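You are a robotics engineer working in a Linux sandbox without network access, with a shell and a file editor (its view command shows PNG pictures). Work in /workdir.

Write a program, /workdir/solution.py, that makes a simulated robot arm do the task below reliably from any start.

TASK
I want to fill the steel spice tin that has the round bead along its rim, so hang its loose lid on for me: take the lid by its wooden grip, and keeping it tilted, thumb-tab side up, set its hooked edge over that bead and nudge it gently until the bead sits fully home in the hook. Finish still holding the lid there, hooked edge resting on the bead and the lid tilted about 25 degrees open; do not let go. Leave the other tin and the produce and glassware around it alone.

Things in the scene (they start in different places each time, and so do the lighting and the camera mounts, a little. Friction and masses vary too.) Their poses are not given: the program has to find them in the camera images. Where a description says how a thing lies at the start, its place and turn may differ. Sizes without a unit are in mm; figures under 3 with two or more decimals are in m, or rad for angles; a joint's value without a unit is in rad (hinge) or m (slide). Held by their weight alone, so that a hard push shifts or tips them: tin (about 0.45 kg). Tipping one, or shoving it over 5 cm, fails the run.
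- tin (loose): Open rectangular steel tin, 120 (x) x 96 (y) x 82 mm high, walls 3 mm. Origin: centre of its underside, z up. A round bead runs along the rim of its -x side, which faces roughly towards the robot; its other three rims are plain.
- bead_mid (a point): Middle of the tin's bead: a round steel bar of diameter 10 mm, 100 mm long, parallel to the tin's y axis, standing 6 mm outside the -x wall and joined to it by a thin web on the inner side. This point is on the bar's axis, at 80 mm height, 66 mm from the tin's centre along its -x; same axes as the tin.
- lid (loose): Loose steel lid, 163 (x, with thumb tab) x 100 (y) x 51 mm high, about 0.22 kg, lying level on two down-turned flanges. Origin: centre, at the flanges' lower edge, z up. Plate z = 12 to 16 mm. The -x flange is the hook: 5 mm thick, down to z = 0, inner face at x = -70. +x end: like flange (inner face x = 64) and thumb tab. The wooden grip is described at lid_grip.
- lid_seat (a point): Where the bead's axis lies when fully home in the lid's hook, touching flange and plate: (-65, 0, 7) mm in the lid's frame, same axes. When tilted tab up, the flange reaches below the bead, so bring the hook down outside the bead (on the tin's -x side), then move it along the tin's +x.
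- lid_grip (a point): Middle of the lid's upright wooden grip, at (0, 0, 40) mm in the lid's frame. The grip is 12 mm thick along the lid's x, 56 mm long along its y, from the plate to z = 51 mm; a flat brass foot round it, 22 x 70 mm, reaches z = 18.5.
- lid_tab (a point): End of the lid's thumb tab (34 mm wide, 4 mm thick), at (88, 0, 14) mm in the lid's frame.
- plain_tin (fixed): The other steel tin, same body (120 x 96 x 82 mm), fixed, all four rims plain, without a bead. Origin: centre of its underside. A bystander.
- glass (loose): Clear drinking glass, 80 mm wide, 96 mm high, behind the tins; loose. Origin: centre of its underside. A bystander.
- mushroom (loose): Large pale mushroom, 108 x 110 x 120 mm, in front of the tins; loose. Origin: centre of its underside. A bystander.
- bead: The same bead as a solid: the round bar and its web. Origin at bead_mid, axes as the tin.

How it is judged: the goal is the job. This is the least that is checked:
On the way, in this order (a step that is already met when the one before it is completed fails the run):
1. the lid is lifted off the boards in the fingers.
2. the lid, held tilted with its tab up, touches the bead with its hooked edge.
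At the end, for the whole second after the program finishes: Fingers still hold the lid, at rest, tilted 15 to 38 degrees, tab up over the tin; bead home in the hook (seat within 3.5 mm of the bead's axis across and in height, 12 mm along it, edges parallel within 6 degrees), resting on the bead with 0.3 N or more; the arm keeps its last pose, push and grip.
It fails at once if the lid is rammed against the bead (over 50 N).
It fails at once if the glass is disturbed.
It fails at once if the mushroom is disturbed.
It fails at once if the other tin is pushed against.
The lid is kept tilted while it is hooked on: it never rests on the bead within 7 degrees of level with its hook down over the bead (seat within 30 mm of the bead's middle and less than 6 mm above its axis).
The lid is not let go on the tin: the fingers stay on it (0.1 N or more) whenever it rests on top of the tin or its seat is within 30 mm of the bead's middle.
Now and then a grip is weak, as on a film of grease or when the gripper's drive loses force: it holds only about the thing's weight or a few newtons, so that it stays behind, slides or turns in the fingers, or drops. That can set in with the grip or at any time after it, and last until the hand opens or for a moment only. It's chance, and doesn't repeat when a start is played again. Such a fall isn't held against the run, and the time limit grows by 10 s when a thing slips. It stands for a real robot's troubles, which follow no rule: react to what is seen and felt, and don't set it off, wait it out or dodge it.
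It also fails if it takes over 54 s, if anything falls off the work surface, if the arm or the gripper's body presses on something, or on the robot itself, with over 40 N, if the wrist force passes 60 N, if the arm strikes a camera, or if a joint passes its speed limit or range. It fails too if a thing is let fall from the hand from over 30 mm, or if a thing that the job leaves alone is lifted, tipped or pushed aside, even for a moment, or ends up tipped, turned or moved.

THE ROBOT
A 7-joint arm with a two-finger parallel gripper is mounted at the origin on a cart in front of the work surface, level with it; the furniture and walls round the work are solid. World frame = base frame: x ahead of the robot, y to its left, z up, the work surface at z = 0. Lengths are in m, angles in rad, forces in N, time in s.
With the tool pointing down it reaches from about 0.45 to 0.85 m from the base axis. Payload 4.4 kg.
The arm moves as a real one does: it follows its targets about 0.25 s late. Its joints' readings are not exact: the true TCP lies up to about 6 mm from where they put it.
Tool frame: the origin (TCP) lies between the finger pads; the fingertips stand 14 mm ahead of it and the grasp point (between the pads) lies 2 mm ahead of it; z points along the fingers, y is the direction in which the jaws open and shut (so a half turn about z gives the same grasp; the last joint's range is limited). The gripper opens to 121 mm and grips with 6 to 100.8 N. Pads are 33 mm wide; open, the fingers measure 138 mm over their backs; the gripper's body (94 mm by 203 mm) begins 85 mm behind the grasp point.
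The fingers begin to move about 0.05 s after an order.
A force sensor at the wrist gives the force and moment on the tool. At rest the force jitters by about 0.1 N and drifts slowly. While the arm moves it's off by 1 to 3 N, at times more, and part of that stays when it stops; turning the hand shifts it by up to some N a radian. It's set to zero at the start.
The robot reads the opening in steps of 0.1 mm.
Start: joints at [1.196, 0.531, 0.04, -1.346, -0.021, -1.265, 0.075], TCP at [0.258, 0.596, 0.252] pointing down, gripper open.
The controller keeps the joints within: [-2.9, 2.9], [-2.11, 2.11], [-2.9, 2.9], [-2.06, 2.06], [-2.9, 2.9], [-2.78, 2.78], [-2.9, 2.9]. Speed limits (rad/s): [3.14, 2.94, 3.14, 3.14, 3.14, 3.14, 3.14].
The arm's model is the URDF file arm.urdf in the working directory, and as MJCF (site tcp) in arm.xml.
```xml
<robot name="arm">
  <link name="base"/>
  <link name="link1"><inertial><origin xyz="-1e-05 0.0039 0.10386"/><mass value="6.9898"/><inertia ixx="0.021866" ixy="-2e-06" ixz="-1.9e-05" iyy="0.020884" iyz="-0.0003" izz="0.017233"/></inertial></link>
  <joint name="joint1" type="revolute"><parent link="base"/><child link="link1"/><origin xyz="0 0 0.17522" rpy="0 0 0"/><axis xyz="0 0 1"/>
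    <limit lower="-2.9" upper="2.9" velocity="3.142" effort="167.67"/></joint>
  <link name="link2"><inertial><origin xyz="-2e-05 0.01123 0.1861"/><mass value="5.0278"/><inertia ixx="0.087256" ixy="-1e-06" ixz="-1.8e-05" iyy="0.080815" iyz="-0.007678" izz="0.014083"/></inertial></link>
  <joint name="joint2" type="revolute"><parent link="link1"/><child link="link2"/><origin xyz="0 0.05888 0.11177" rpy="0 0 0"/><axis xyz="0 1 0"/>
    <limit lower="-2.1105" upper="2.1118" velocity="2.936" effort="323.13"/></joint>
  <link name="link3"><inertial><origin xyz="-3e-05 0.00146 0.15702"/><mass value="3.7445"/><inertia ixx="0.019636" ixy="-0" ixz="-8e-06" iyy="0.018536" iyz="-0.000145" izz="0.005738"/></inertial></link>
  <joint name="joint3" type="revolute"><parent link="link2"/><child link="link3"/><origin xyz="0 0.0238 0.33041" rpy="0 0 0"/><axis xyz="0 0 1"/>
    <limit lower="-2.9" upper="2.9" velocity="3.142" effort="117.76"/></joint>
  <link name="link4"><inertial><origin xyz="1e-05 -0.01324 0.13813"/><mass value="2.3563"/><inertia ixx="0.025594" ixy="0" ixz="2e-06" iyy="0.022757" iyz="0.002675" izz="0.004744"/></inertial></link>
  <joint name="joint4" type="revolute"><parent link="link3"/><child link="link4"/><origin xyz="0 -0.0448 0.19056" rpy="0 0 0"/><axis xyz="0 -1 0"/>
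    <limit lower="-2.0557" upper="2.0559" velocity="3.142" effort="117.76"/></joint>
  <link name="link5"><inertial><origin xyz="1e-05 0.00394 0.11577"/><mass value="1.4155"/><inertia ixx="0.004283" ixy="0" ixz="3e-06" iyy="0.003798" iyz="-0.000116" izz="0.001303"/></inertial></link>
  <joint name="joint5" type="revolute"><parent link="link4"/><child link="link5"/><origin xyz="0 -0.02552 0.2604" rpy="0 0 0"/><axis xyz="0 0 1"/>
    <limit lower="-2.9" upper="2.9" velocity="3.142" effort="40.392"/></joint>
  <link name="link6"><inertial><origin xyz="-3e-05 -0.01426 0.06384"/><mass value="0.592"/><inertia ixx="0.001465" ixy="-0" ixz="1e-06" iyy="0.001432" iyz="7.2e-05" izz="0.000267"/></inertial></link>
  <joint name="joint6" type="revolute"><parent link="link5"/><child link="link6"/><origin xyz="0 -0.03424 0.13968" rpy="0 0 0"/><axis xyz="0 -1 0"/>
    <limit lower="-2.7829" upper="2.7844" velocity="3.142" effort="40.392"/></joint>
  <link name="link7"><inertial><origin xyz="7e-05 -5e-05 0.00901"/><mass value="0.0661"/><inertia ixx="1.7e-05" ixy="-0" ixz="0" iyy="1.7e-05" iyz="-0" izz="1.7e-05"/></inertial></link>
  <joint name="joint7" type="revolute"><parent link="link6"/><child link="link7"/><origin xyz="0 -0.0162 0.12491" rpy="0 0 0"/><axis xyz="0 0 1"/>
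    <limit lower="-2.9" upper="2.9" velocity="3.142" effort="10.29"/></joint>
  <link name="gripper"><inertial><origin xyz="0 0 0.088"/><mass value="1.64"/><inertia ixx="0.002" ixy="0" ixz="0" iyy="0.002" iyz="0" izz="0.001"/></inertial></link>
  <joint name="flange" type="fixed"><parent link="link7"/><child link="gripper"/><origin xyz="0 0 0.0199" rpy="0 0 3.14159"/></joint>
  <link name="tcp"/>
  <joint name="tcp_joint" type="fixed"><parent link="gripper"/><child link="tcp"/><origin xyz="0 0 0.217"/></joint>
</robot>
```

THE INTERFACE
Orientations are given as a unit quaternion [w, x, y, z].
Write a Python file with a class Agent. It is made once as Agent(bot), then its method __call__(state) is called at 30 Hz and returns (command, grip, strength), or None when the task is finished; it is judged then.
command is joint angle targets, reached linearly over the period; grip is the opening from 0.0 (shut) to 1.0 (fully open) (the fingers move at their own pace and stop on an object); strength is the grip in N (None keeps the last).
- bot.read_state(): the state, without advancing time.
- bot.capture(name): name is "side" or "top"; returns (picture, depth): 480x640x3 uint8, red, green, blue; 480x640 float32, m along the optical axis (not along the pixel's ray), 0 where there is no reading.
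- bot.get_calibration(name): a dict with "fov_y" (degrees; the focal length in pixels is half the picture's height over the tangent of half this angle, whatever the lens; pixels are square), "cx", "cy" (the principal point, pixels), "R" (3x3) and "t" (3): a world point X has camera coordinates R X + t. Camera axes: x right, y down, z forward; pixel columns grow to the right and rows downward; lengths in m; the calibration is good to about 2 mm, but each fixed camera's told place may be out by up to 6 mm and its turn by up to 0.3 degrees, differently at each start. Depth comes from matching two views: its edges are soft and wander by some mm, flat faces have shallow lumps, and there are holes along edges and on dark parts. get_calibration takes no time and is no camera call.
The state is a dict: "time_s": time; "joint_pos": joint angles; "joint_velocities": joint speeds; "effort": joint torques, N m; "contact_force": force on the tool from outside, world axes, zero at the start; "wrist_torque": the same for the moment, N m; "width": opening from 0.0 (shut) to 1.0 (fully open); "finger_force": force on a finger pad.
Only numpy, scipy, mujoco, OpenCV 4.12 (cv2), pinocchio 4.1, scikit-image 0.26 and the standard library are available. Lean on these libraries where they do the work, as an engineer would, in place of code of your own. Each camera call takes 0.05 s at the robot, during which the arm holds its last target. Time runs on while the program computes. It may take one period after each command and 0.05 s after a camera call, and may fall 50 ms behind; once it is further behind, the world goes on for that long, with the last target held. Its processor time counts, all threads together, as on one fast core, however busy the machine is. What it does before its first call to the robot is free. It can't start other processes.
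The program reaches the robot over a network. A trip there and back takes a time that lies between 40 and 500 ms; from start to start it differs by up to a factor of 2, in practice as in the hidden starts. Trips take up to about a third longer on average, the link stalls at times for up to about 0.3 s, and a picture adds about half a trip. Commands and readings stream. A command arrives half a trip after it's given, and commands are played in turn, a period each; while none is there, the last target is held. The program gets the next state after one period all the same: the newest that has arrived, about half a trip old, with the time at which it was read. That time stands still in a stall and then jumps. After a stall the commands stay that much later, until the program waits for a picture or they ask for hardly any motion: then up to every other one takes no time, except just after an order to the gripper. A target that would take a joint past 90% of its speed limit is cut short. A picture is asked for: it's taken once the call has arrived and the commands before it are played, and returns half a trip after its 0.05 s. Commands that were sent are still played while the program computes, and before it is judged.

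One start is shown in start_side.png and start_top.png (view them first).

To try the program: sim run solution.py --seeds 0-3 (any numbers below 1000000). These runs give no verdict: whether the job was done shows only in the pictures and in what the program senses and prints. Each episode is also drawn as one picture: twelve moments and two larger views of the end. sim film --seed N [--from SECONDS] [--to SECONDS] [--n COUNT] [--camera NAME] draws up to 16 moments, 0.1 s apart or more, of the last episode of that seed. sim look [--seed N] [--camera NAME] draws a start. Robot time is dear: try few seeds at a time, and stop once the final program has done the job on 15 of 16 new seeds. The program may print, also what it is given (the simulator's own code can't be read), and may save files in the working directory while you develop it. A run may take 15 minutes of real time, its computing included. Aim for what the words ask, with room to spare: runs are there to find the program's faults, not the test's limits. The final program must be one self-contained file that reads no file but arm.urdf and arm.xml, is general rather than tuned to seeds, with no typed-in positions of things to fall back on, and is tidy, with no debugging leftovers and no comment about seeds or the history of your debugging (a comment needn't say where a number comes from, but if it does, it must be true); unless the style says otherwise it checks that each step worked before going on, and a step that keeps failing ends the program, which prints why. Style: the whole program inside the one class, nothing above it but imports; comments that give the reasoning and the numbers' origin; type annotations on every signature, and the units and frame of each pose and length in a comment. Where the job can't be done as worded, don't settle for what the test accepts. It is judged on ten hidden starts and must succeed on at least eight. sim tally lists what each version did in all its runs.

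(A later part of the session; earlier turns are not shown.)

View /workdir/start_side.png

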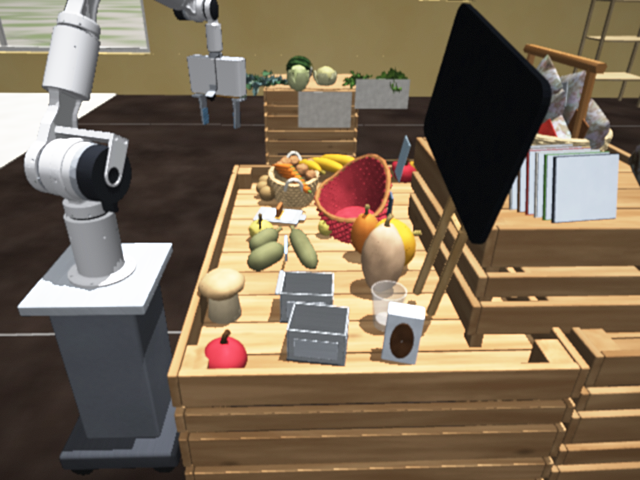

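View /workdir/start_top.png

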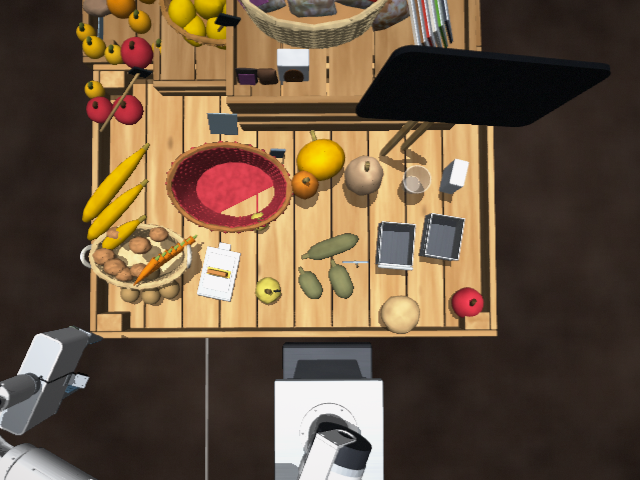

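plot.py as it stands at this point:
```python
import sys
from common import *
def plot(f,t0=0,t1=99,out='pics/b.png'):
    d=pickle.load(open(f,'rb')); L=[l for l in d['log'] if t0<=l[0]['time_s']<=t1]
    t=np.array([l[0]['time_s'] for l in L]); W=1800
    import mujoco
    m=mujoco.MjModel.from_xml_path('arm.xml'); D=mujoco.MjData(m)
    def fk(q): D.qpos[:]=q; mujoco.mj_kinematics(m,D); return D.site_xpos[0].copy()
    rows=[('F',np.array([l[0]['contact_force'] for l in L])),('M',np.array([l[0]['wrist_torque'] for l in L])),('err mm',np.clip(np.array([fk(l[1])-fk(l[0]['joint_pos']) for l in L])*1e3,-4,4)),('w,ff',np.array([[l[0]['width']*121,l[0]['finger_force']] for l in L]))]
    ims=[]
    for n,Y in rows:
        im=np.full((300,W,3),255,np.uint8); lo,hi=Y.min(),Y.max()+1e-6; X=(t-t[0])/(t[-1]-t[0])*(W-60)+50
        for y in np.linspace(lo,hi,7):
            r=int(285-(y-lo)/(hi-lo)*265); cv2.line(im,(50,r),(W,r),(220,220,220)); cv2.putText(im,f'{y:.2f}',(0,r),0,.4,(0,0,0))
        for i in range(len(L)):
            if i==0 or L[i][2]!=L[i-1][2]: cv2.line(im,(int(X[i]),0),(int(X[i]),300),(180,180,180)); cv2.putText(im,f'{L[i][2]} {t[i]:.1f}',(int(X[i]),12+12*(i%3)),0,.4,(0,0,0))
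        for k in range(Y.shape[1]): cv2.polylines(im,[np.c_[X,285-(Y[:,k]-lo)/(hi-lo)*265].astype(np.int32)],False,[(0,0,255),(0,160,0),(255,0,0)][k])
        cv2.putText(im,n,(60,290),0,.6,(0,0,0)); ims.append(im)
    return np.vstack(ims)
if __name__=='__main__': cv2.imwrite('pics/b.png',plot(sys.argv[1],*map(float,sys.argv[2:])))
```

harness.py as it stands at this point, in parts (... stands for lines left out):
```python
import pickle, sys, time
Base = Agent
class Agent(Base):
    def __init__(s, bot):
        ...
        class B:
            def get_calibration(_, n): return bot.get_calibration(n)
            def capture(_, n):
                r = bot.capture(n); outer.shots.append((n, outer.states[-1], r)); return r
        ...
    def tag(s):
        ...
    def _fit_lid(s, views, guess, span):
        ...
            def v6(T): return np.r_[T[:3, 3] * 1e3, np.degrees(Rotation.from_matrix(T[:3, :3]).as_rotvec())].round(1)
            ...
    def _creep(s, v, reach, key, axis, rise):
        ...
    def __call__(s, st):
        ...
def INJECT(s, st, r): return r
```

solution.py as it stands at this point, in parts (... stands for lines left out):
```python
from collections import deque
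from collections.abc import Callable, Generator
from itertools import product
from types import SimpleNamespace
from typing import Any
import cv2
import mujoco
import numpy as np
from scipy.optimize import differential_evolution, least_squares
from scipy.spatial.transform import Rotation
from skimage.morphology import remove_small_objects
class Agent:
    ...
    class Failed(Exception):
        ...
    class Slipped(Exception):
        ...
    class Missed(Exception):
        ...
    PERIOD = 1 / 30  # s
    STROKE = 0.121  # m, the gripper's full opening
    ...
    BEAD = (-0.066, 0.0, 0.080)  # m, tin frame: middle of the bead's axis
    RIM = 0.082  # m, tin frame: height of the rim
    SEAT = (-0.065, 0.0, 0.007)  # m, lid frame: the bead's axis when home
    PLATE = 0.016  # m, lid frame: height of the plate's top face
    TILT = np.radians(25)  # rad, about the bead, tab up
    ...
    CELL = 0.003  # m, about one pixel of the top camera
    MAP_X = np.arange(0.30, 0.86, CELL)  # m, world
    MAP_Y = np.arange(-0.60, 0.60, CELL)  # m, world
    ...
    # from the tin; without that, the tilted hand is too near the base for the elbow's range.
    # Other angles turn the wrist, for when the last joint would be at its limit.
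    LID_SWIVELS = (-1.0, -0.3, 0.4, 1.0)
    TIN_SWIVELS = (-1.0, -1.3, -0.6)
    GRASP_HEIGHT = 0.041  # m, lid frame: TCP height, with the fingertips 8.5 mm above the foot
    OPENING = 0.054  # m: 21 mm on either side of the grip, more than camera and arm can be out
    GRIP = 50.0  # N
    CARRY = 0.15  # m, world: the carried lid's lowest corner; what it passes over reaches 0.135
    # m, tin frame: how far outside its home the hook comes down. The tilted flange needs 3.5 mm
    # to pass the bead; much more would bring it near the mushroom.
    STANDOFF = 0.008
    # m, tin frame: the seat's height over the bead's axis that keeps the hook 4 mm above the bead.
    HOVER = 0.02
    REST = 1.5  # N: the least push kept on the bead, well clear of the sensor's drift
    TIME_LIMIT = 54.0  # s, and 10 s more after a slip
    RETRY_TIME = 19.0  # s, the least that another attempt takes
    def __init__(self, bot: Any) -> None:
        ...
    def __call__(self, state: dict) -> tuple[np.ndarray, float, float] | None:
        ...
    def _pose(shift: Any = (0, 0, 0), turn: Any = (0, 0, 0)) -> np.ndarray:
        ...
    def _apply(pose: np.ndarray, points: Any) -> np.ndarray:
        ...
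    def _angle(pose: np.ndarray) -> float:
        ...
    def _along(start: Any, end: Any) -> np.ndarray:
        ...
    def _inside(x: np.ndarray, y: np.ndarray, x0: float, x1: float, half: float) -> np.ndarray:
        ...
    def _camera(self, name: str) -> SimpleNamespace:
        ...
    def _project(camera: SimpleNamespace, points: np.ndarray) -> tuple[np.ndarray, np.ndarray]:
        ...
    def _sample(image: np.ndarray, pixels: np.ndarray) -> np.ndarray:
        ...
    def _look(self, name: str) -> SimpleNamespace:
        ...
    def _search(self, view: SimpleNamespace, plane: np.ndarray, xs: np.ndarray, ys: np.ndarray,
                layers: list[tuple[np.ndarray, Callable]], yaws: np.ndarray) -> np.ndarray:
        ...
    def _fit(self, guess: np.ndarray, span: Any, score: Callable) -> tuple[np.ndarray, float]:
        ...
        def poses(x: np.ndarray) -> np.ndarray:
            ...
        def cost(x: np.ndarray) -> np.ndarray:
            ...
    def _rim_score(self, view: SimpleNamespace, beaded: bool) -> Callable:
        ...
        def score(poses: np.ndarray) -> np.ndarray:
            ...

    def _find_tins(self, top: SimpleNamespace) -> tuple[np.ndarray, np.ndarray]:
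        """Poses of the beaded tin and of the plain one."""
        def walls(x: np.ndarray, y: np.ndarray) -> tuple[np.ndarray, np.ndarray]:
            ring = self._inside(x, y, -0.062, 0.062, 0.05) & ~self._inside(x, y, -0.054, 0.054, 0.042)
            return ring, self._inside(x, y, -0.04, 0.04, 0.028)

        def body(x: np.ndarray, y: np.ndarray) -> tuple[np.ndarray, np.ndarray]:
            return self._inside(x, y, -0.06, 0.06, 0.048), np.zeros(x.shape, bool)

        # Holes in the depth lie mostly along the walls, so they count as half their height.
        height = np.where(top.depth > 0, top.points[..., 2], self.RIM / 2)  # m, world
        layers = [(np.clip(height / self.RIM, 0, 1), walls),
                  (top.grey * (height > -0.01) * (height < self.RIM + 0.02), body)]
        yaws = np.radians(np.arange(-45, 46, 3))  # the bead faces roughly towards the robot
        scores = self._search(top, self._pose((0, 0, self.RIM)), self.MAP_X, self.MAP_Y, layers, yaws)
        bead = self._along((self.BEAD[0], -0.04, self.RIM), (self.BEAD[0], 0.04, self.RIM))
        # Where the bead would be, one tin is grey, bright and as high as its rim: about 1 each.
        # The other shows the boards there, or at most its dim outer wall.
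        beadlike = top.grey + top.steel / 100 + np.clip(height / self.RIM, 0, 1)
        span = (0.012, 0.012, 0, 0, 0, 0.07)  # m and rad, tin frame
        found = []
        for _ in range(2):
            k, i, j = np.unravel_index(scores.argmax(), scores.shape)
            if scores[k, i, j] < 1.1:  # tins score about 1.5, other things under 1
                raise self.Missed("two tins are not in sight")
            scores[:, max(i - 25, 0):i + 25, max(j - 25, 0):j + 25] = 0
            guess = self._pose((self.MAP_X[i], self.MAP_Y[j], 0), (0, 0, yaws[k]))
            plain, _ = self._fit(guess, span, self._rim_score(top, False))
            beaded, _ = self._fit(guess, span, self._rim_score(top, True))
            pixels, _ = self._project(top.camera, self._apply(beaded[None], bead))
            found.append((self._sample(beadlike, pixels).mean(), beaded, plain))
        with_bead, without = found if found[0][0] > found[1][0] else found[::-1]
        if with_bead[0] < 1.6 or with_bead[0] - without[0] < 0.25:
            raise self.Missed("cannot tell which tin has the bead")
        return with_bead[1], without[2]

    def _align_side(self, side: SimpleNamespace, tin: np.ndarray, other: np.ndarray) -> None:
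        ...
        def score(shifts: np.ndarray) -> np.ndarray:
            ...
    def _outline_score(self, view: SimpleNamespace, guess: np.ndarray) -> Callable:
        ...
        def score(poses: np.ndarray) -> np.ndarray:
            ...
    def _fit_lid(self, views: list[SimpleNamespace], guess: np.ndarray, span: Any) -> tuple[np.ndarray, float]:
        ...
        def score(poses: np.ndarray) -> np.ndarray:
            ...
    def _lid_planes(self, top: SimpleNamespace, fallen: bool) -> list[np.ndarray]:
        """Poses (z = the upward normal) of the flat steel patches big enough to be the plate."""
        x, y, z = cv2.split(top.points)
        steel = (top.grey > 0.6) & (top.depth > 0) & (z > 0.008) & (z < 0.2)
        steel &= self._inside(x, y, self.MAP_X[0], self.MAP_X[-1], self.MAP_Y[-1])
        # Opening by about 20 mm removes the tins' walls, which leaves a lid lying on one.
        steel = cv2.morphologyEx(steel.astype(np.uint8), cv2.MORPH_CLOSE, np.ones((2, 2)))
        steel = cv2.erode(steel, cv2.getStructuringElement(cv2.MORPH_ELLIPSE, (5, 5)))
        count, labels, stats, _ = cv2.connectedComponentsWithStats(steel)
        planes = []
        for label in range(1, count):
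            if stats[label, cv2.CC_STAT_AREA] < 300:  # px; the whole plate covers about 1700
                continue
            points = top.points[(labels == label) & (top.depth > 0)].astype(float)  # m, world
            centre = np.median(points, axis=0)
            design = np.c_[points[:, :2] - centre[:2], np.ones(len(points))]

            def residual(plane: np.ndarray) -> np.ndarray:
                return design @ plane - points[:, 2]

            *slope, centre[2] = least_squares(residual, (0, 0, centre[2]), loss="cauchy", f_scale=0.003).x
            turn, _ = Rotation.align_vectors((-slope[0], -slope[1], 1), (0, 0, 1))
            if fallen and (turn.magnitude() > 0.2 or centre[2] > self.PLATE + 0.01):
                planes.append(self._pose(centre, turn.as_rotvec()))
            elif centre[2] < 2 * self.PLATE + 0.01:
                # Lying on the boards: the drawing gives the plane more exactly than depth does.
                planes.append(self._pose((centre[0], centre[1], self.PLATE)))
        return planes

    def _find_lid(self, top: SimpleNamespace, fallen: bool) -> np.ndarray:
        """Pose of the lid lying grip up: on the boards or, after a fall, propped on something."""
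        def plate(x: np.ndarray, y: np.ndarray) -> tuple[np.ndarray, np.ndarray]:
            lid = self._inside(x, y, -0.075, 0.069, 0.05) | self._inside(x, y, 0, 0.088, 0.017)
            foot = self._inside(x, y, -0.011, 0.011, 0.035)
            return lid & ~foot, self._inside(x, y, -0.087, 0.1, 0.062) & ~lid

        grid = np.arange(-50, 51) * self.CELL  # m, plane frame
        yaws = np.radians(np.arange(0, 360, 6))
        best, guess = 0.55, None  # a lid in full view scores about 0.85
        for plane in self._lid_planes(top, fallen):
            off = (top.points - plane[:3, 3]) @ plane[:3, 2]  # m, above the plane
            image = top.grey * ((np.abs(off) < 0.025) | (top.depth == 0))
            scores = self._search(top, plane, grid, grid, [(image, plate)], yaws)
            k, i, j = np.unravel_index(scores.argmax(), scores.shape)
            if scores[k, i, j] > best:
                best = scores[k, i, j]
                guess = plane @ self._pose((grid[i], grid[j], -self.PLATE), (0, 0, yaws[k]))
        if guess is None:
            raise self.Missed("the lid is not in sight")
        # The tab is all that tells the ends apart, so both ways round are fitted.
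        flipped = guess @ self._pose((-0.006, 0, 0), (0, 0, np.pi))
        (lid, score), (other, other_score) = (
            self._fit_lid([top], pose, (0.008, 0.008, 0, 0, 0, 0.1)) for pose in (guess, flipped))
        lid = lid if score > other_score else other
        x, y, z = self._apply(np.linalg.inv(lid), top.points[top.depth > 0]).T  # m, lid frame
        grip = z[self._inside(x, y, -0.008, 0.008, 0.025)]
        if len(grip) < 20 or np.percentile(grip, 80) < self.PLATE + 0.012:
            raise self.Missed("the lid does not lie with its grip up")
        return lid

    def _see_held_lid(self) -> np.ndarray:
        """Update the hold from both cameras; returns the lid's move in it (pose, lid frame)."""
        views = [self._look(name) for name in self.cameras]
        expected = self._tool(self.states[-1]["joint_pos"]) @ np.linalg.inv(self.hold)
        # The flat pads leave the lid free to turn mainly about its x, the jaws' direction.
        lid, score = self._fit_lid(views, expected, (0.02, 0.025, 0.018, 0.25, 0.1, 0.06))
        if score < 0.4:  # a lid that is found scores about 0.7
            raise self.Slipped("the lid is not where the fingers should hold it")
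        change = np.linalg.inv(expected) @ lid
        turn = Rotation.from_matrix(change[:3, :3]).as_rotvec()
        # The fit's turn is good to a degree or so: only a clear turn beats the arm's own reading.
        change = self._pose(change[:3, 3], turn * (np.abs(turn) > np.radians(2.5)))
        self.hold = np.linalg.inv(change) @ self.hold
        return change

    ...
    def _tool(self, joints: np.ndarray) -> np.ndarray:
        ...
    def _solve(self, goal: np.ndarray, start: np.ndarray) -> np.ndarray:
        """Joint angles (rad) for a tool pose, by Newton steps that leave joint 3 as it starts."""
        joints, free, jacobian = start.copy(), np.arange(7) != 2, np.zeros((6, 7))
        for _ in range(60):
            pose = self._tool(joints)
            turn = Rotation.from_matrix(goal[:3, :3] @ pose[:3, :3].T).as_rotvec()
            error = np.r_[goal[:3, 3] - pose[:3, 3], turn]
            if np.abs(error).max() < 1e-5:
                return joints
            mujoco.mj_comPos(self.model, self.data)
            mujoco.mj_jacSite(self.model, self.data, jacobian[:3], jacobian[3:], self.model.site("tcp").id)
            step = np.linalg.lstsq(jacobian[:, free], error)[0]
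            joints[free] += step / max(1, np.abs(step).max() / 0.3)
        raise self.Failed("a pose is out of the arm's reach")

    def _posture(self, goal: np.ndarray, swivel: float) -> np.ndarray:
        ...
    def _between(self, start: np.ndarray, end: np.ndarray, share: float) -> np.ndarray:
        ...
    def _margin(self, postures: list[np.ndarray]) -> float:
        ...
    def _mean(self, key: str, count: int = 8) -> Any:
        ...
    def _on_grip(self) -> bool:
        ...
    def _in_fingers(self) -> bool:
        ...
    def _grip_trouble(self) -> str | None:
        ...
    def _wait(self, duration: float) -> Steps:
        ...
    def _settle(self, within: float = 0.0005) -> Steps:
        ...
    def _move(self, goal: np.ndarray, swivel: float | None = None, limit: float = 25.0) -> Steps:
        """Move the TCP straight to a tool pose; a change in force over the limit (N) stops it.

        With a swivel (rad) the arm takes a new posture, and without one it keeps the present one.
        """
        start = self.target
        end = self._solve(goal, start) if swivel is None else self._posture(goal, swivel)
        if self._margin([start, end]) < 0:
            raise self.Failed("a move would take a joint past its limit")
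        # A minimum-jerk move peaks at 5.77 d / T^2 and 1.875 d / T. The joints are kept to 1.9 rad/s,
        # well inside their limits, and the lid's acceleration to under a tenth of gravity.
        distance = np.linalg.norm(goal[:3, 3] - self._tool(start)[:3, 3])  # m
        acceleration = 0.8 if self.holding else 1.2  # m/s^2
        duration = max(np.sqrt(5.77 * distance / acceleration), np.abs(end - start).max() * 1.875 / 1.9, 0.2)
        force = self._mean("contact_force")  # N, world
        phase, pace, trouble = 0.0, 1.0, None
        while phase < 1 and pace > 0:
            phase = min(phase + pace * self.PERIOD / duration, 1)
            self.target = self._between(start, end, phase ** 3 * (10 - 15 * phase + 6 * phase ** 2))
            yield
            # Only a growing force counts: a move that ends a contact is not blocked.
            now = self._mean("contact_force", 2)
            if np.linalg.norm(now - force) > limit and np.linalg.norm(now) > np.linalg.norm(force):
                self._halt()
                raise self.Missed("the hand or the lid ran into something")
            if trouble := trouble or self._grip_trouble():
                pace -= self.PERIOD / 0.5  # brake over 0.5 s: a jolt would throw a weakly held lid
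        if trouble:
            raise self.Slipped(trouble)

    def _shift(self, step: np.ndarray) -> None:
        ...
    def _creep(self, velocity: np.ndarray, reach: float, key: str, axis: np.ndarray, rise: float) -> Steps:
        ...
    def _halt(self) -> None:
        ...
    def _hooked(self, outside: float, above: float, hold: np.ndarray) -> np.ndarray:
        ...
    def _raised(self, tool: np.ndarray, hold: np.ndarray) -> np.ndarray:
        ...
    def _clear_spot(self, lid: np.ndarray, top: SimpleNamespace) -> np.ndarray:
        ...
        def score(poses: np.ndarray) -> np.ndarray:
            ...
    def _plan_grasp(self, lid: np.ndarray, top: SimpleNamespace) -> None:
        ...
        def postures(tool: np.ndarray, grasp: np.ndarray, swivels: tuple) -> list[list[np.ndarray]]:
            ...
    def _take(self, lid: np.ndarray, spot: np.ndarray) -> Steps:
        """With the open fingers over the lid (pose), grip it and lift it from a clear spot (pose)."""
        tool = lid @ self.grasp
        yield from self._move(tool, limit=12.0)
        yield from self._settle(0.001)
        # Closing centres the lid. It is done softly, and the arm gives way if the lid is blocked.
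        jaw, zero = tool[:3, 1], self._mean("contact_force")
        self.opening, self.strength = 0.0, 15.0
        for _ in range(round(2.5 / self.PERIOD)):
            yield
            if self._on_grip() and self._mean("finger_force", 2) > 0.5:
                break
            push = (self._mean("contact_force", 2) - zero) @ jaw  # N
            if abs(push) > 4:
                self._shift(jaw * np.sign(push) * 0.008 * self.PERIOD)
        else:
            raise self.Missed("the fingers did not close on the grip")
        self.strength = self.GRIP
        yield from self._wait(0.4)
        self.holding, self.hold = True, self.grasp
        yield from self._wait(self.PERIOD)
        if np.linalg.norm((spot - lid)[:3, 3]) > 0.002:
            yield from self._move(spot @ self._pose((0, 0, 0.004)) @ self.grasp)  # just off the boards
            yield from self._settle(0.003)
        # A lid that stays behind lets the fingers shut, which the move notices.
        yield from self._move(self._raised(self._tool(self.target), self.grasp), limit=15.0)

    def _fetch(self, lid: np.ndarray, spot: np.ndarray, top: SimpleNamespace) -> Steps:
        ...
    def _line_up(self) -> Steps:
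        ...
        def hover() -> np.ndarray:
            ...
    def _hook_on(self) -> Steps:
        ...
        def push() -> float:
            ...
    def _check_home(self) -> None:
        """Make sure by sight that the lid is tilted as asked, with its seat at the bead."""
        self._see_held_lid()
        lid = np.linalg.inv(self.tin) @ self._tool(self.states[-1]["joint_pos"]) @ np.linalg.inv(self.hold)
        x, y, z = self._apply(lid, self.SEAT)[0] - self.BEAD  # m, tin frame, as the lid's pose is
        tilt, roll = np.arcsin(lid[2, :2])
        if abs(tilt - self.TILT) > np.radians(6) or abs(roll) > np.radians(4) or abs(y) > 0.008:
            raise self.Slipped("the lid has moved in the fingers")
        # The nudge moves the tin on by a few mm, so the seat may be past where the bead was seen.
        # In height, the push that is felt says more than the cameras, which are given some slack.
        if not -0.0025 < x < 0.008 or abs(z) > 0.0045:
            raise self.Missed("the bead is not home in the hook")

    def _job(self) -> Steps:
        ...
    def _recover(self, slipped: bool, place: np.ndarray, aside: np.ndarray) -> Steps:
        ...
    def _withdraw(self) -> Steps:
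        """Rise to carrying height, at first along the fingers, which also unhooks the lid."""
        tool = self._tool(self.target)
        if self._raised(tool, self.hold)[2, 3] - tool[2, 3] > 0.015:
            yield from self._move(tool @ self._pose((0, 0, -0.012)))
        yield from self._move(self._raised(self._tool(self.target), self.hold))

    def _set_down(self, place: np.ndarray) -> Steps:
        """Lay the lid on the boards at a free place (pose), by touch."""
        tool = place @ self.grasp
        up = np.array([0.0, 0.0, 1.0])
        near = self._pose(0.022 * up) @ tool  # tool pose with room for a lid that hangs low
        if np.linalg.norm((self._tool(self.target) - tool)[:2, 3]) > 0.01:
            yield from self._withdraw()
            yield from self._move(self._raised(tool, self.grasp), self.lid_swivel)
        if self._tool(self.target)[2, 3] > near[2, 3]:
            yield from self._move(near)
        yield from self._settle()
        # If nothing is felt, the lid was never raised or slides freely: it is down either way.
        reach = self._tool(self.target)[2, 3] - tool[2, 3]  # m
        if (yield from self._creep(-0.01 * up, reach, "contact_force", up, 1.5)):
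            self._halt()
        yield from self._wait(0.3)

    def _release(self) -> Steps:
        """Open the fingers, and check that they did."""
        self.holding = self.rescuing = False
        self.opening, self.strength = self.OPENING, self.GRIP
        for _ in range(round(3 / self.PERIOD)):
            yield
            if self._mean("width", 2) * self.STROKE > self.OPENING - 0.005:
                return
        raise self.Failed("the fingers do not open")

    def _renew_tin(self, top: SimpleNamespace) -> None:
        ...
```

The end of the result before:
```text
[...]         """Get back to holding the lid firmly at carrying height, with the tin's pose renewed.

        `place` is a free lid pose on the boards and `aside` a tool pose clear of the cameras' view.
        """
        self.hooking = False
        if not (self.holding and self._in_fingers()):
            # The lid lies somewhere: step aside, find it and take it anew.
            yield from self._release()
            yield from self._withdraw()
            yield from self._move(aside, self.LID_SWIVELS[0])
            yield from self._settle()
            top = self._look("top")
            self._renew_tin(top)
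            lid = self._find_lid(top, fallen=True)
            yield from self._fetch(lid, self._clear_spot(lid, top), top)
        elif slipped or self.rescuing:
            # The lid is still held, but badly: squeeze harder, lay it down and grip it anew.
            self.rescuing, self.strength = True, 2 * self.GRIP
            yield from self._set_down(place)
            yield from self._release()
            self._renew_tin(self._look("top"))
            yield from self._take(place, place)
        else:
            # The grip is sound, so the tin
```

```bash
cd /workdir; python - <<'E'
from plot import *
cv2.imwrite('pics/b.png',plot('data/r_0.03106.pkl',15,25))
E
```

View /workdir/pics/b.png

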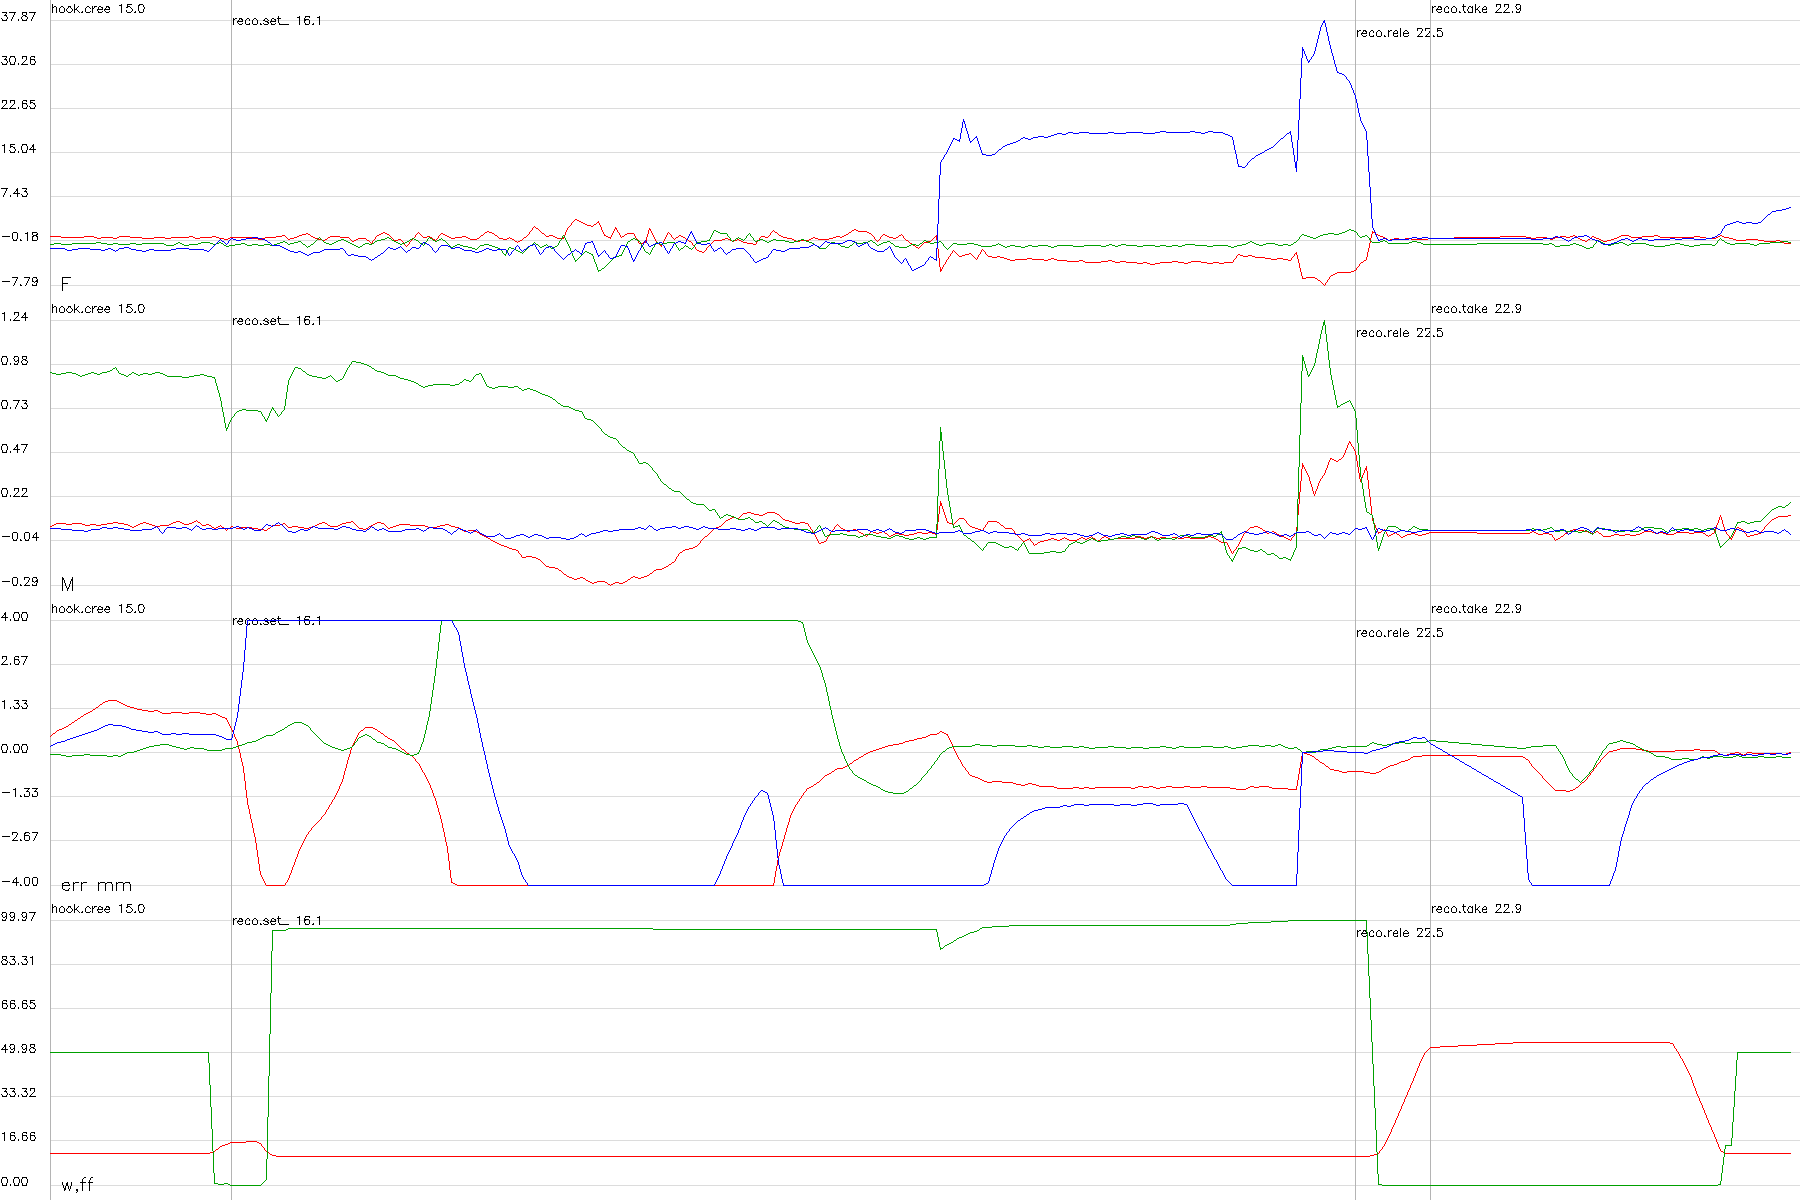

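```bash
cd /workdir; python - <<'E'
s=open('solution.py').read()
def rep(a,b):
    global s
    assert s.count(a)==1,a
    s=s.replace(a,b)
def between(a,b,new):
    global s
    i=s.index(a); j=s.index(b,i) if b else len(s)
    s=s[:i]+new+s[j:]
between("    def _set_down","    def _release",'''    def _set_down(self, place: np.ndarray) -> Steps:
        """Lay the lid on the boards at a free place (pose), by touch."""
        tool = place @ self.grasp  # tool pose
        up = np.array([0.0, 0.0, 1.0])  # world
        # Tool pose with room for a lid that has slid 24 mm, to the fingertips, and hangs askew.
        near = self._pose(0.036 * up) @ tool
        if np.linalg.norm((self._tool(self.target) - tool)[:2, 3]) > 0.01:
            yield from self._withdraw()
            yield from self._move(self._raised(tool, self.grasp), self.lid_swivel)
        hanging = self._mean("contact_force")  # N, world
        if self._tool(self.target)[2, 3] > near[2, 3]:
            yield from self._move(near)
        yield from self._settle(0.001)
        if (self._mean("contact_force", 3) - hanging) @ up > 6:  # more than the sensor's error
            return
        # If nothing is felt, the lid was never raised or slides freely: it is down either way.
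        reach = self._tool(self.target)[2, 3] - tool[2, 3]  # m
        if (yield from self._creep(-0.01 * up, reach, "contact_force", up, 2.0)):
            self._halt()
        yield from self._wait(0.3)

''')
rep('''        expected = self._tool(self.states[-1]["joint_pos"]) @ np.linalg.inv(self.hold)
''','''        expected = self._held_lid()
''')
rep('''    def _see_held_lid(self)''','''    def _held_lid(self) -> np.ndarray:
        """Pose of the held lid, by the joints' newest reading and the hold."""
        return self._tool(self.bot.read_state()["joint_pos"]) @ np.linalg.inv(self.hold)

    def _see_held_lid(self)''')
rep('''        lid = np.linalg.inv(self.tin) @ self._tool(self.states[-1]["joint_pos"]) @ np.linalg.inv(self.hold)
        x, y, z = self._apply(lid, self.SEAT)[0] - self.BEAD  # m, tin frame, as the lid's pose is
        tilt, roll = np.arcsin(lid[2, :2])
''','''        lid = np.linalg.inv(self.tin) @ self._held_lid()  # pose, tin frame
        x, y, z = self._apply(lid, self.SEAT)[0] - self.BEAD  # m, tin frame
        tilt, roll = np.arcsin(lid[2, :2])  # rad
''')
rep("The joints are kept to 1.9 rad/s,\n        # well inside their limits, and the lid's acceleration to under a tenth of gravity.",
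    "The joints are kept to about\n        # 2 rad/s, well inside their limits, and a held lid's acceleration to a tenth of gravity.")
rep("np.abs(end - start).max() * 1.875 / 1.9, 0.2)","np.abs(end - start).max(), 0.2)  # s")
rep("what it passes over reaches 0.135","the produce under it is about 0.13 high")
rep("    CARRY = 0.15  # m, world: the carried lid's lowest corner; the produce under it is about 0.13 high","    # m, world: height of the carried lid's lowest corner; what it passes over is up to 0.14 high.\n    CARRY = 0.15")
rep("        tool = lid @ self.grasp\n        yield from self._move(tool, limit","        tool = lid @ self.grasp  # tool pose\n        yield from self._move(tool, limit")
rep('''        jaw, zero = tool[:3, 1], self._mean("contact_force")
''','''        jaw, zero = tool[:3, 1], self._mean("contact_force")  # direction and N, world
''')
rep("        yield from self._wait(0.4)\n","        yield from self._wait(0.4)  # long enough for the readings to show the full grip\n")
rep("        tool = self._tool(self.target)\n        if self._raised","        tool = self._tool(self.target)  # tool pose\n        if self._raised")
rep("        return np.linalg.inv" if False else "            step = np.linalg.lstsq(jacobian[:, free], error)[0]\n","            step = np.linalg.lstsq(jacobian[:, free], error)[0]  # rad\n")
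rep('''            mujoco.mj_jacSite(self.model, self.data, jacobian[:3], jacobian[3:], self.model.site("tcp").id)
''','''            mujoco.mj_jacSite(self.model, self.data, jacobian[:3], jacobian[3:], site)
''')
rep("        for _ in range(60):\n","        site = self.model.site(\"tcp\").id\n        for _ in range(60):\n")
rep('''        def walls(x: np.ndarray, y: np.ndarray) -> tuple[np.ndarray, np.ndarray]:
''','''        def walls(x: np.ndarray, y: np.ndarray) -> tuple[np.ndarray, np.ndarray]:
            """High round the 120 x 96 mm rim and low in the middle (m, tin frame)."""
''')
rep('''        def body(x: np.ndarray, y: np.ndarray) -> tuple[np.ndarray, np.ndarray]:
''','''        def body(x: np.ndarray, y: np.ndarray) -> tuple[np.ndarray, np.ndarray]:
            """Steel all over (m, tin frame)."""
''')
rep('''        def plate(x: np.ndarray, y: np.ndarray) -> tuple[np.ndarray, np.ndarray]:
''','''        def plate(x: np.ndarray, y: np.ndarray) -> tuple[np.ndarray, np.ndarray]:
            """Steel on plate and tab but for the brass foot, and none around (m, lid frame)."""
''')
rep("        # Opening by about 20 mm removes the tins' walls, which leaves a lid lying on one.\n","        # Closing fills pinholes; eroding by 2 px then parts the plate from any tin rim it touches.\n")
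rep("        bead = self._along((self.BEAD[0], -0.04, self.RIM), (self.BEAD[0], 0.04, self.RIM))\n","        bead = self._along((self.BEAD[0], -0.04, self.RIM), (self.BEAD[0], 0.04, self.RIM))  # m, tin frame\n")
rep("            scores[:, max(i - 25, 0)","            # The second tin's centre is at least 25 cells (75 mm) from the first one's.\n            scores[:, max(i - 25, 0)")
rep("        # The tab is all that tells the ends apart, so both ways round are fitted.\n","        # The tab is all that tells the ends apart, so both ways round are fitted. The plate's\n        # middle is at x = -3 mm (lid frame), hence the shift.\n")
rep("        if len(grip) < 20 or","        # The grip stands 35 mm above the plate; a lid on its back shows nothing there.\n        if len(grip) < 20 or")
open('solution.py','w').write(s)
h=open('harness.py').read()
h=h.replace("            def capture(_, n):","            def read_state(_): return bot.read_state()\n            def capture(_, n):")
open('harness.py','w').write(h)
import ast
t=ast.parse(s); print([type(n).__name__ for n in t.body])
for n in ast.walk(t):
    if isinstance(n,ast.Lambda): print('lambda',n.lineno)
    if isinstance(n,ast.FunctionDef) and (n.returns is None or any(a.annotation is None and a.arg!='self' for a in n.args.args)): print('ann',n.name)
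print(max(map(len,s.splitlines())),len(s.splitlines()))
E
sed -n '/def _camera/,/def _held_lid/p' solution.py
sim run solution.py --seeds 100-107
```

```text
['ImportFrom', 'ImportFrom', 'ImportFrom', 'ImportFrom', 'ImportFrom', 'Import', 'Import', 'Import', 'ImportFrom', 'ImportFrom', 'ImportFrom', 'ClassDef']
111 911
    def _camera(self, name: str) -> SimpleNamespace:
        """A pinhole camera: its pose (world), focal length and centre (px), and pixel rays."""
        told = self.bot.get_calibration(name)
        pose = np.eye(4)
        pose[:3, :3] = np.transpose(told["R"])
        pose[:3, 3] = -pose[:3, :3] @ told["t"]
        focal = 240 / np.tan(np.radians(told["fov_y"]) / 2)
        row, col = np.mgrid[:480, :640]
        rays = np.dstack([col - told["cx"], row - told["cy"], np.full(row.shape, focal)]) / focal
        return SimpleNamespace(
            pose=pose, focal=focal, centre=np.array([told["cx"], told["cy"]]),
            rays=(rays @ told["R"]).astype(np.float32),  # world axes, per m of depth
            wood=None,  # blue over red of the boards, known once they have been seen
        )

    @staticmethod
    def _project(camera: SimpleNamespace, points: np.ndarray) -> tuple[np.ndarray, np.ndarray]:
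        """Pixels and depths (m, along the optical axis) of world points (m)."""
        local = (points - camera.pose[:3, 3]) @ camera.pose[:3, :3]
        return local[..., :2] / local[..., 2:] * camera.focal + camera.centre, local[..., 2]

    @staticmethod
    def _sample(image: np.ndarray, pixels: np.ndarray) -> np.ndarray:
        """The image's values at fractional pixels, given as rows x columns x 2."""
        return cv2.remap(image, pixels.astype(np.float32), None, cv2.INTER_LINEAR)

    def _look(self, name: str) -> SimpleNamespace:
        """Take a picture and derive the images that the searches and fits work on."""
        camera = self.cameras[name]
        picture, depth = self.bot.capture(name)
        red, green, blue = cv2.split(picture.astype(np.float32))
        points = camera.rays * depth[..., None] + camera.pose[:3, 3].astype(np.float32)  # m, world
        if camera.wood is None:
            x, y, z = cv2.split(points)
            boards = (depth > 0) & (np.abs(z) < 0.015)
            boards &= self._inside(x, y, self.MAP_X[0], self.MAP_X[-1], self.MAP_Y[-1])
            camera.wood = float(np.median(blue[boards] / np.maximum(red[boards], 1)))
            # The boards are at z = 0, which removes the error in the camera's told height.
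            error = np.median(z[boards])  # m
            camera.pose[2, 3] -= error
            points[..., 2] -= error
        # Blue in excess of the boards' share is zero on wood, lit or shaded, and high on steel.
        steel = blue - camera.wood * red
        grey = steel / np.maximum((1 - camera.wood) * np.maximum(red, np.maximum(green, blue)), 15)
        return SimpleNamespace(
            camera=camera, depth=depth, points=points,
            steel=cv2.GaussianBlur(steel, (0, 0), 0.6),
            grey=np.clip(grey, 0, 1),  # 1 on steel however it is lit, 0 on wood
        )

    def _search(self, view: SimpleNamespace, plane: np.ndarray, xs: np.ndarray, ys: np.ndarray,
                layers: list[tuple[np.ndarray, Callable]], yaws: np.ndarray) -> np.ndarray:
        """Template scores [yaw, x, y] over a grid (m, plane frame) on a plane (pose, z = 0).

        Each layer is an image and a function of body x, y (m) that gives the masks in which
        that image should be high and low.
        """
        x, y = np.meshgrid(xs, ys, indexing="ij")
        pixels, _ = self._project(view.camera, self._apply(plane, np.dstack([x, y, 0 * x])))
        x, y = np.mgrid[-38:39, -38:39] * self.CELL  # m, room for the lid at any turn
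        scores = np.zeros((len(yaws), len(xs), len(ys)), np.float32)
        for image, masks in layers:
            flat = self._sample(image.astype(np.float32), pixels)
            for score, cos, sin in zip(scores, np.cos(yaws), np.sin(yaws)):
                high, low = masks(x * cos + y * sin, y * cos - x * sin)
                kernel = high / high.sum() - low / max(low.sum(), 1)
                score += cv2.filter2D(flat, -1, kernel, borderType=cv2.BORDER_CONSTANT)
        return scores

    def _fit(self, guess: np.ndarray, span: Any, score: Callable) -> tuple[np.ndarray, float]:
        """The best scoring pose within +-span (3 in m, 3 in rad, body frame) of a guessed pose.

        The search is global, because parallel edges give the scores false peaks.
        """
        span = np.asarray(span, float)
        axes = np.diag(span)[span > 0]

        def poses(x: np.ndarray) -> np.ndarray:
            step = x.T @ axes
            return guess @ self._pose(step[..., :3], step[..., 3:])

        def cost(x: np.ndarray) -> np.ndarray:
            return -score(poses(x))

        best = differential_evolution(
            cost, [(-1, 1)] * len(axes), popsize=20, maxiter=12 * len(axes), tol=0, polish=False,
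            mutation=(0.4, 0.8), recombination=0.9, vectorized=True, updating="deferred",
            rng=np.random.default_rng(0))
        return poses(best.x), -best.fun

    # ------------------------------------------------------------------ tins

    def _rim_score(self, view: SimpleNamespace, beaded: bool) -> Callable:
        """A function that scores tin poses by how bright their rims are against both sides."""
        z = self.RIM
        # m, tin frame: the middle lines of the 3 mm walls' tops, and a step across each.
        lines = [((0.0585, -0.046, z), (0.0585, 0.046, z), (0.004, 0, 0))]
        lines += [((-0.055, y, z), (0.058, y, z), (0, 0.004, 0)) for y in (-0.0465, 0.0465)]
        if not beaded:
            lines.append(((-0.0585, -0.046, z), (-0.0585, 0.046, z), (0.004, 0, 0)))
        pairs = [(self._along(a, b), self._along(a, b) + side * np.array(step))
                 for a, b, step in lines for side in (-1, 1)]
        if beaded:
            # Wall, web and bead form one bright band, from x = -57 to -71 mm.
            for x, step in ((-0.059, 0.004), (-0.069, -0.004)):
                edge = self._along((x, -0.046, z), (x, 0.046, z))
                pairs.append((edge, edge + (step, 0, 0)))
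        bright, dark = (np.vstack(points) for points in zip(*pairs))

        def score(poses: np.ndarray) -> np.ndarray:
            on, off = (self._sample(view.steel, self._project(view.camera, self._apply(poses, p))[0])
                       for p in (bright, dark))
            return (on - off).mean(axis=1)

        return score

    def _find_tins(self, top: SimpleNamespace) -> tuple[np.ndarray, np.ndarray]:
        """Poses of the beaded tin and of the plain one."""
        def walls(x: np.ndarray, y: np.ndarray) -> tuple[np.ndarray, np.ndarray]:
            """High round the 120 x 96 mm rim and low in the middle (m, tin frame)."""
            ring = self._inside(x, y, -0.062, 0.062, 0.05) & ~self._inside(x, y, -0.054, 0.054, 0.042)
            return ring, self._inside(x, y, -0.04, 0.04, 0.028)

        def body(x: np.ndarray, y: np.ndarray) -> tuple[np.ndarray, np.ndarray]:
            """Steel all over (m, tin frame)."""
            return self._inside(x, y, -0.06, 0.06, 0.048), np.zeros(x.shape, bool)

        # Holes in the depth lie mostly along the walls, so they count as half their height.
        height = np.where(top.depth > 0, top.points[..., 2], self.RIM / 2)  # m, world
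        layers = [(np.clip(height / self.RIM, 0, 1), walls),
                  (top.grey * (height > -0.01) * (height < self.RIM + 0.02), body)]
        yaws = np.radians(np.arange(-45, 46, 3))  # the bead faces roughly towards the robot
        scores = self._search(top, self._pose((0, 0, self.RIM)), self.MAP_X, self.MAP_Y, layers, yaws)
        bead = self._along((self.BEAD[0], -0.04, self.RIM), (self.BEAD[0], 0.04, self.RIM))  # m, tin frame
        # Where the bead would be, one tin is grey, bright and as high as its rim: about 1 each.
        # The other shows the boards there, or at most its dim outer wall.
        beadlike = top.grey + top.steel / 100 + np.clip(height / self.RIM, 0, 1)
        span = (0.012, 0.012, 0, 0, 0, 0.07)  # m and rad, tin frame
        found = []
        for _ in range(2):
            k, i, j = np.unravel_index(scores.argmax(), scores.shape)
            if scores[k, i, j] < 1.1:  # tins score about 1.5, other things under 1
                raise self.Missed("two tins are not in sight")
            # The second tin's centre is at least 25 cells (75 mm) from the first one's.
            scores[:, max(i - 25, 0):i + 25, max(j - 25, 0):j + 25] = 0
            guess = self._pose((self.MAP_X[i], self.MAP_Y[j], 0), (0, 0, yaws[k]))
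            plain, _ = self._fit(guess, span, self._rim_score(top, False))
            beaded, _ = self._fit(guess, span, self._rim_score(top, True))
            pixels, _ = self._project(top.camera, self._apply(beaded[None], bead))
            found.append((self._sample(beadlike, pixels).mean(), beaded, plain))
        with_bead, without = found if found[0][0] > found[1][0] else found[::-1]
        if with_bead[0] < 1.6 or with_bead[0] - without[0] < 0.25:
            raise self.Missed("cannot tell which tin has the bead")
        return with_bead[1], without[2]

    def _align_side(self, side: SimpleNamespace, tin: np.ndarray, other: np.ndarray) -> None:
        """Shift the side camera so that it sees both tins (poses) where the top camera does."""
        first, second = self._rim_score(side, True), self._rim_score(side, False)

        def score(shifts: np.ndarray) -> np.ndarray:
            return first(shifts @ tin) + second(shifts @ other)

        # m, world: at its shallow angle the side camera is less sure of y than of x.
        shift, _ = self._fit(np.eye(4), (0.02, 0.03, 0, 0, 0, 0), score)
        side.camera.pose[:3, 3] -= shift[:3, 3]

    # ------------------------------------------------------------------ lid

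    def _outline_score(self, view: SimpleNamespace, guess: np.ndarray) -> Callable:
        """A function that scores lid poses near a guessed one by their outline in a view."""
        # m, lid frame: the plate's corners counter-clockwise, each with the height at which the
        # side face that follows it ends below (0 at a flange, 12 mm at the plate).
        corners = np.array([
            (-0.075, -0.050, 0.012), (0.069, -0.050, 0.0), (0.069, -0.017, 0.012),
            (0.088, -0.017, 0.012), (0.088, 0.017, 0.012), (0.069, 0.017, 0.0),
            (0.069, 0.050, 0.012), (-0.075, 0.050, 0.0)])
        camera = view.camera
        eye = self._apply(np.linalg.inv(guess), camera.pose[:3, 3])[0]  # m, lid frame
        upper, outer, normal = [], [], []
        for (x0, y0, low), (x1, y1, _) in zip(corners, np.roll(corners, -1, axis=0)):
            out = np.sign([y1 - y0, x0 - x1, 0])
            points = self._along((x0, y0, self.PLATE), (x1, y1, self.PLATE))
            (a, b, c), _ = self._project(
                camera, self._apply(guess, [points[0], points[-1], points[0] + 0.01 * out]))
            across = np.array([a[1] - b[1], b[0] - a[0]]) / np.linalg.norm(b - a)
            normal.append(np.tile(across * np.sign(across @ (c - a)), (len(points), 1)))
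            upper.append(points)
            # A side face turned to the camera puts the silhouette at its lower edge.
            facing = out @ (eye - points[0]) > 0
            outer.append(points - (0, 0, (self.PLATE - low) * facing))
        upper, outer = np.vstack(upper), np.vstack(outer)  # m, lid frame
        normal = np.vstack(normal)  # px, pointing outwards

        # Leave out what the hand hides: there something is over 35 mm nearer than the lid.
        nearest = cv2.erode(np.where(view.depth > 0, view.depth, np.float32(9)), np.ones((5, 5)))
        pixels, depth = self._project(camera, self._apply(guess[None], upper))
        seen = (self._sample(nearest, pixels) > depth - 0.035)[0]
        if not seen.any():
            raise self.Missed("the lid is hidden")
        upper, outer, normal = upper[seen], outer[seen], normal[seen]
        grey = cv2.GaussianBlur(view.grey, (0, 0), 0.6)

        def score(poses: np.ndarray) -> np.ndarray:
            top_edge, _ = self._project(camera, self._apply(poses, upper))
            pixels, depth = self._project(camera, self._apply(poses, outer))
            total = 0
            for side in (-1, 1):
                # Brightness ends at the top face's edge and greyness at the silhouette. Depth is
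                # soft there, so it is read further off; it tells these edges from the tin's.
                step = side * normal
                off = self._sample(view.depth, pixels + 3 * step) - depth  # m
                total -= side * (self._sample(view.steel, top_edge + 0.7 * step) / 100
                                 + self._sample(grey, pixels + 0.7 * step)
                                 + 0.5 * np.exp(-(off / 0.02) ** 2))
            return total.sum(axis=1) / len(seen)

        return score

    def _fit_lid(self, views: list[SimpleNamespace], guess: np.ndarray, span: Any) -> tuple[np.ndarray, float]:
        """The lid's pose within +-span (m, rad, lid frame) of a guessed one, and its score."""
        scores = [self._outline_score(view, guess) for view in views]

        def score(poses: np.ndarray) -> np.ndarray:
            return sum(one(poses) for one in scores) / len(scores)

        return self._fit(guess, span, score)

    def _lid_planes(self, top: SimpleNamespace, fallen: bool) -> list[np.ndarray]:
        """Poses (z = the upward normal) of the flat steel patches big enough to be the plate."""
        x, y, z = cv2.split(top.points)
        steel = (top.grey > 0.6) & (top.depth > 0) & (z > 0.008) & (z < 0.2)
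        steel &= self._inside(x, y, self.MAP_X[0], self.MAP_X[-1], self.MAP_Y[-1])
        # Closing fills pinholes; eroding by 2 px then parts the plate from any tin rim it touches.
        steel = cv2.morphologyEx(steel.astype(np.uint8), cv2.MORPH_CLOSE, np.ones((2, 2)))
        steel = cv2.erode(steel, cv2.getStructuringElement(cv2.MORPH_ELLIPSE, (5, 5)))
        count, labels, stats, _ = cv2.connectedComponentsWithStats(steel)
        planes = []
        for label in range(1, count):
            if stats[label, cv2.CC_STAT_AREA] < 300:  # px; the whole plate covers about 1700
                continue
            points = top.points[(labels == label) & (top.depth > 0)].astype(float)  # m, world
            centre = np.median(points, axis=0)
            design = np.c_[points[:, :2] - centre[:2], np.ones(len(points))]

            def residual(plane: np.ndarray) -> np.ndarray:
                return design @ plane - points[:, 2]

            *slope, centre[2] = least_squares(residual, (0, 0, centre[2]), loss="cauchy", f_scale=0.003).x
            turn, _ = Rotation.align_vectors((-slope[0], -slope[1], 1), (0, 0, 1))
            if fallen and (turn.magnitude() > 0.2 or centre[2] > self.PLATE + 0.01):
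                planes.append(self._pose(centre, turn.as_rotvec()))
            elif centre[2] < 2 * self.PLATE + 0.01:
                # Lying on the boards: the drawing gives the plane more exactly than depth does.
                planes.append(self._pose((centre[0], centre[1], self.PLATE)))
        return planes

    def _find_lid(self, top: SimpleNamespace, fallen: bool) -> np.ndarray:
        """Pose of the lid lying grip up: on the boards or, after a fall, propped on something."""
        def plate(x: np.ndarray, y: np.ndarray) -> tuple[np.ndarray, np.ndarray]:
            """Steel on plate and tab but for the brass foot, and none around (m, lid frame)."""
            lid = self._inside(x, y, -0.075, 0.069, 0.05) | self._inside(x, y, 0, 0.088, 0.017)
            foot = self._inside(x, y, -0.011, 0.011, 0.035)
            return lid & ~foot, self._inside(x, y, -0.087, 0.1, 0.062) & ~lid

        grid = np.arange(-50, 51) * self.CELL  # m, plane frame
        yaws = np.radians(np.arange(0, 360, 6))
        best, guess = 0.55, None  # a lid in full view scores about 0.85
        for plane in self._lid_planes(top, fallen):
            off = (top.points - plane[:3, 3]) @ plane[:3, 2]  # m, above the plane
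            image = top.grey * ((np.abs(off) < 0.025) | (top.depth == 0))
            scores = self._search(top, plane, grid, grid, [(image, plate)], yaws)
            k, i, j = np.unravel_index(scores.argmax(), scores.shape)
            if scores[k, i, j] > best:
                best = scores[k, i, j]
                guess = plane @ self._pose((grid[i], grid[j], -self.PLATE), (0, 0, yaws[k]))
        if guess is None:
            raise self.Missed("the lid is not in sight")
        # The tab is all that tells the ends apart, so both ways round are fitted. The plate's
        # middle is at x = -3 mm (lid frame), hence the shift.
        flipped = guess @ self._pose((-0.006, 0, 0), (0, 0, np.pi))
        (lid, score), (other, other_score) = (
            self._fit_lid([top], pose, (0.008, 0.008, 0, 0, 0, 0.1)) for pose in (guess, flipped))
        lid = lid if score > other_score else other
        x, y, z = self._apply(np.linalg.inv(lid), top.points[top.depth > 0]).T  # m, lid frame
        grip = z[self._inside(x, y, -0.008, 0.008, 0.025)]
        # The grip stands 35 mm above the plate; a lid on its back shows nothing there.
        if len(grip) < 20 or np.percentile(grip, 80) < self.PLATE + 0.012:
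            raise self.Missed("the lid does not lie with its grip up")
        return lid

    def _held_lid(self) -> np.ndarray:
seed 100: ran (24.72 s, 1.44 s of it while the program computed)
  peaks (forces smoothed over 0.04 s; joint_speed as a share of its limit): {'wrist_N': 5.47, 'joint_speed': 0.57}
  printed:
    The lid is held open, with the bead home in its hook.
seed 101: ran (24.18 s, 1.38 s of it while the program computed)
  peaks (forces smoothed over 0.04 s; joint_speed as a share of its limit): {'wrist_N': 5.58, 'joint_speed': 0.53}
  printed:
    The lid is held open, with the bead home in its hook.
seed 102: ran (24.72 s, 1.31 s of it while the program computed)
  peaks (forces smoothed over 0.04 s; joint_speed as a share of its limit): {'wrist_N': 5.51, 'joint_speed': 0.41}
  printed:
    The lid is held open, with the bead home in its hook.
seed 103: ran (24.27 s, 1.34 s of it while the program computed)
  peaks (forces smoothed over 0.04 s; joint_speed as a share of its limit): {'wrist_N': 4.5, 'joint_speed': 0.54}
  printed:
    The lid is held open, with the bead home in its hook.
seed 104: ran (25.11 s, 1.35 s of it while the program computed)
  peaks (forces smoothed over 0.04 s; joint_speed as a share of its limit): {'wrist_N': 4.63, 'joint_speed': 0.54}
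  printed:
    The lid is held open, with the bead home in its hook.
seed 105: ran (23.87 s, 1.36 s of it while the program computed)
  peaks (forces smoothed over 0.04 s; joint_speed as a share of its limit): {'wrist_N': 5.89, 'joint_speed': 0.46}
  printed:
    The lid is held open, with the bead home in its hook.
seed 106: ran (24.64 s, 1.24 s of it while the program computed)
  peaks (forces smoothed over 0.04 s; joint_speed as a share of its limit): {'wrist_N': 7.06, 'joint_speed': 0.55}
  printed:
    The lid is held open, with the bead home in its hook.
seed 107: ran (23.52 s, 1.48 s of it while the program computed)
  peaks (forces smoothed over 0.04 s; joint_speed as a share of its limit): {'wrist_N': 5.58, 'joint_speed': 0.48}
  printed:
    The lid is held open, with the bead home in its hook.
seed 100 drawn, picture: /workdir/pics/film_74_100.png
seed 101 drawn, picture: /workdir/pics/film_74_101.png
seed 102 drawn, picture: /workdir/pics/film_74_102.png
seed 103 drawn, picture: /workdir/pics/film_74_103.png
seed 104 drawn, picture: /workdir/pics/film_74_104.png
seed 105 drawn, picture: /workdir/pics/film_74_105.png
seed 106 drawn, picture: /workdir/pics/film_74_106.png
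seed 107 drawn, picture: /workdir/pics/film_74_107.png
8 run
```

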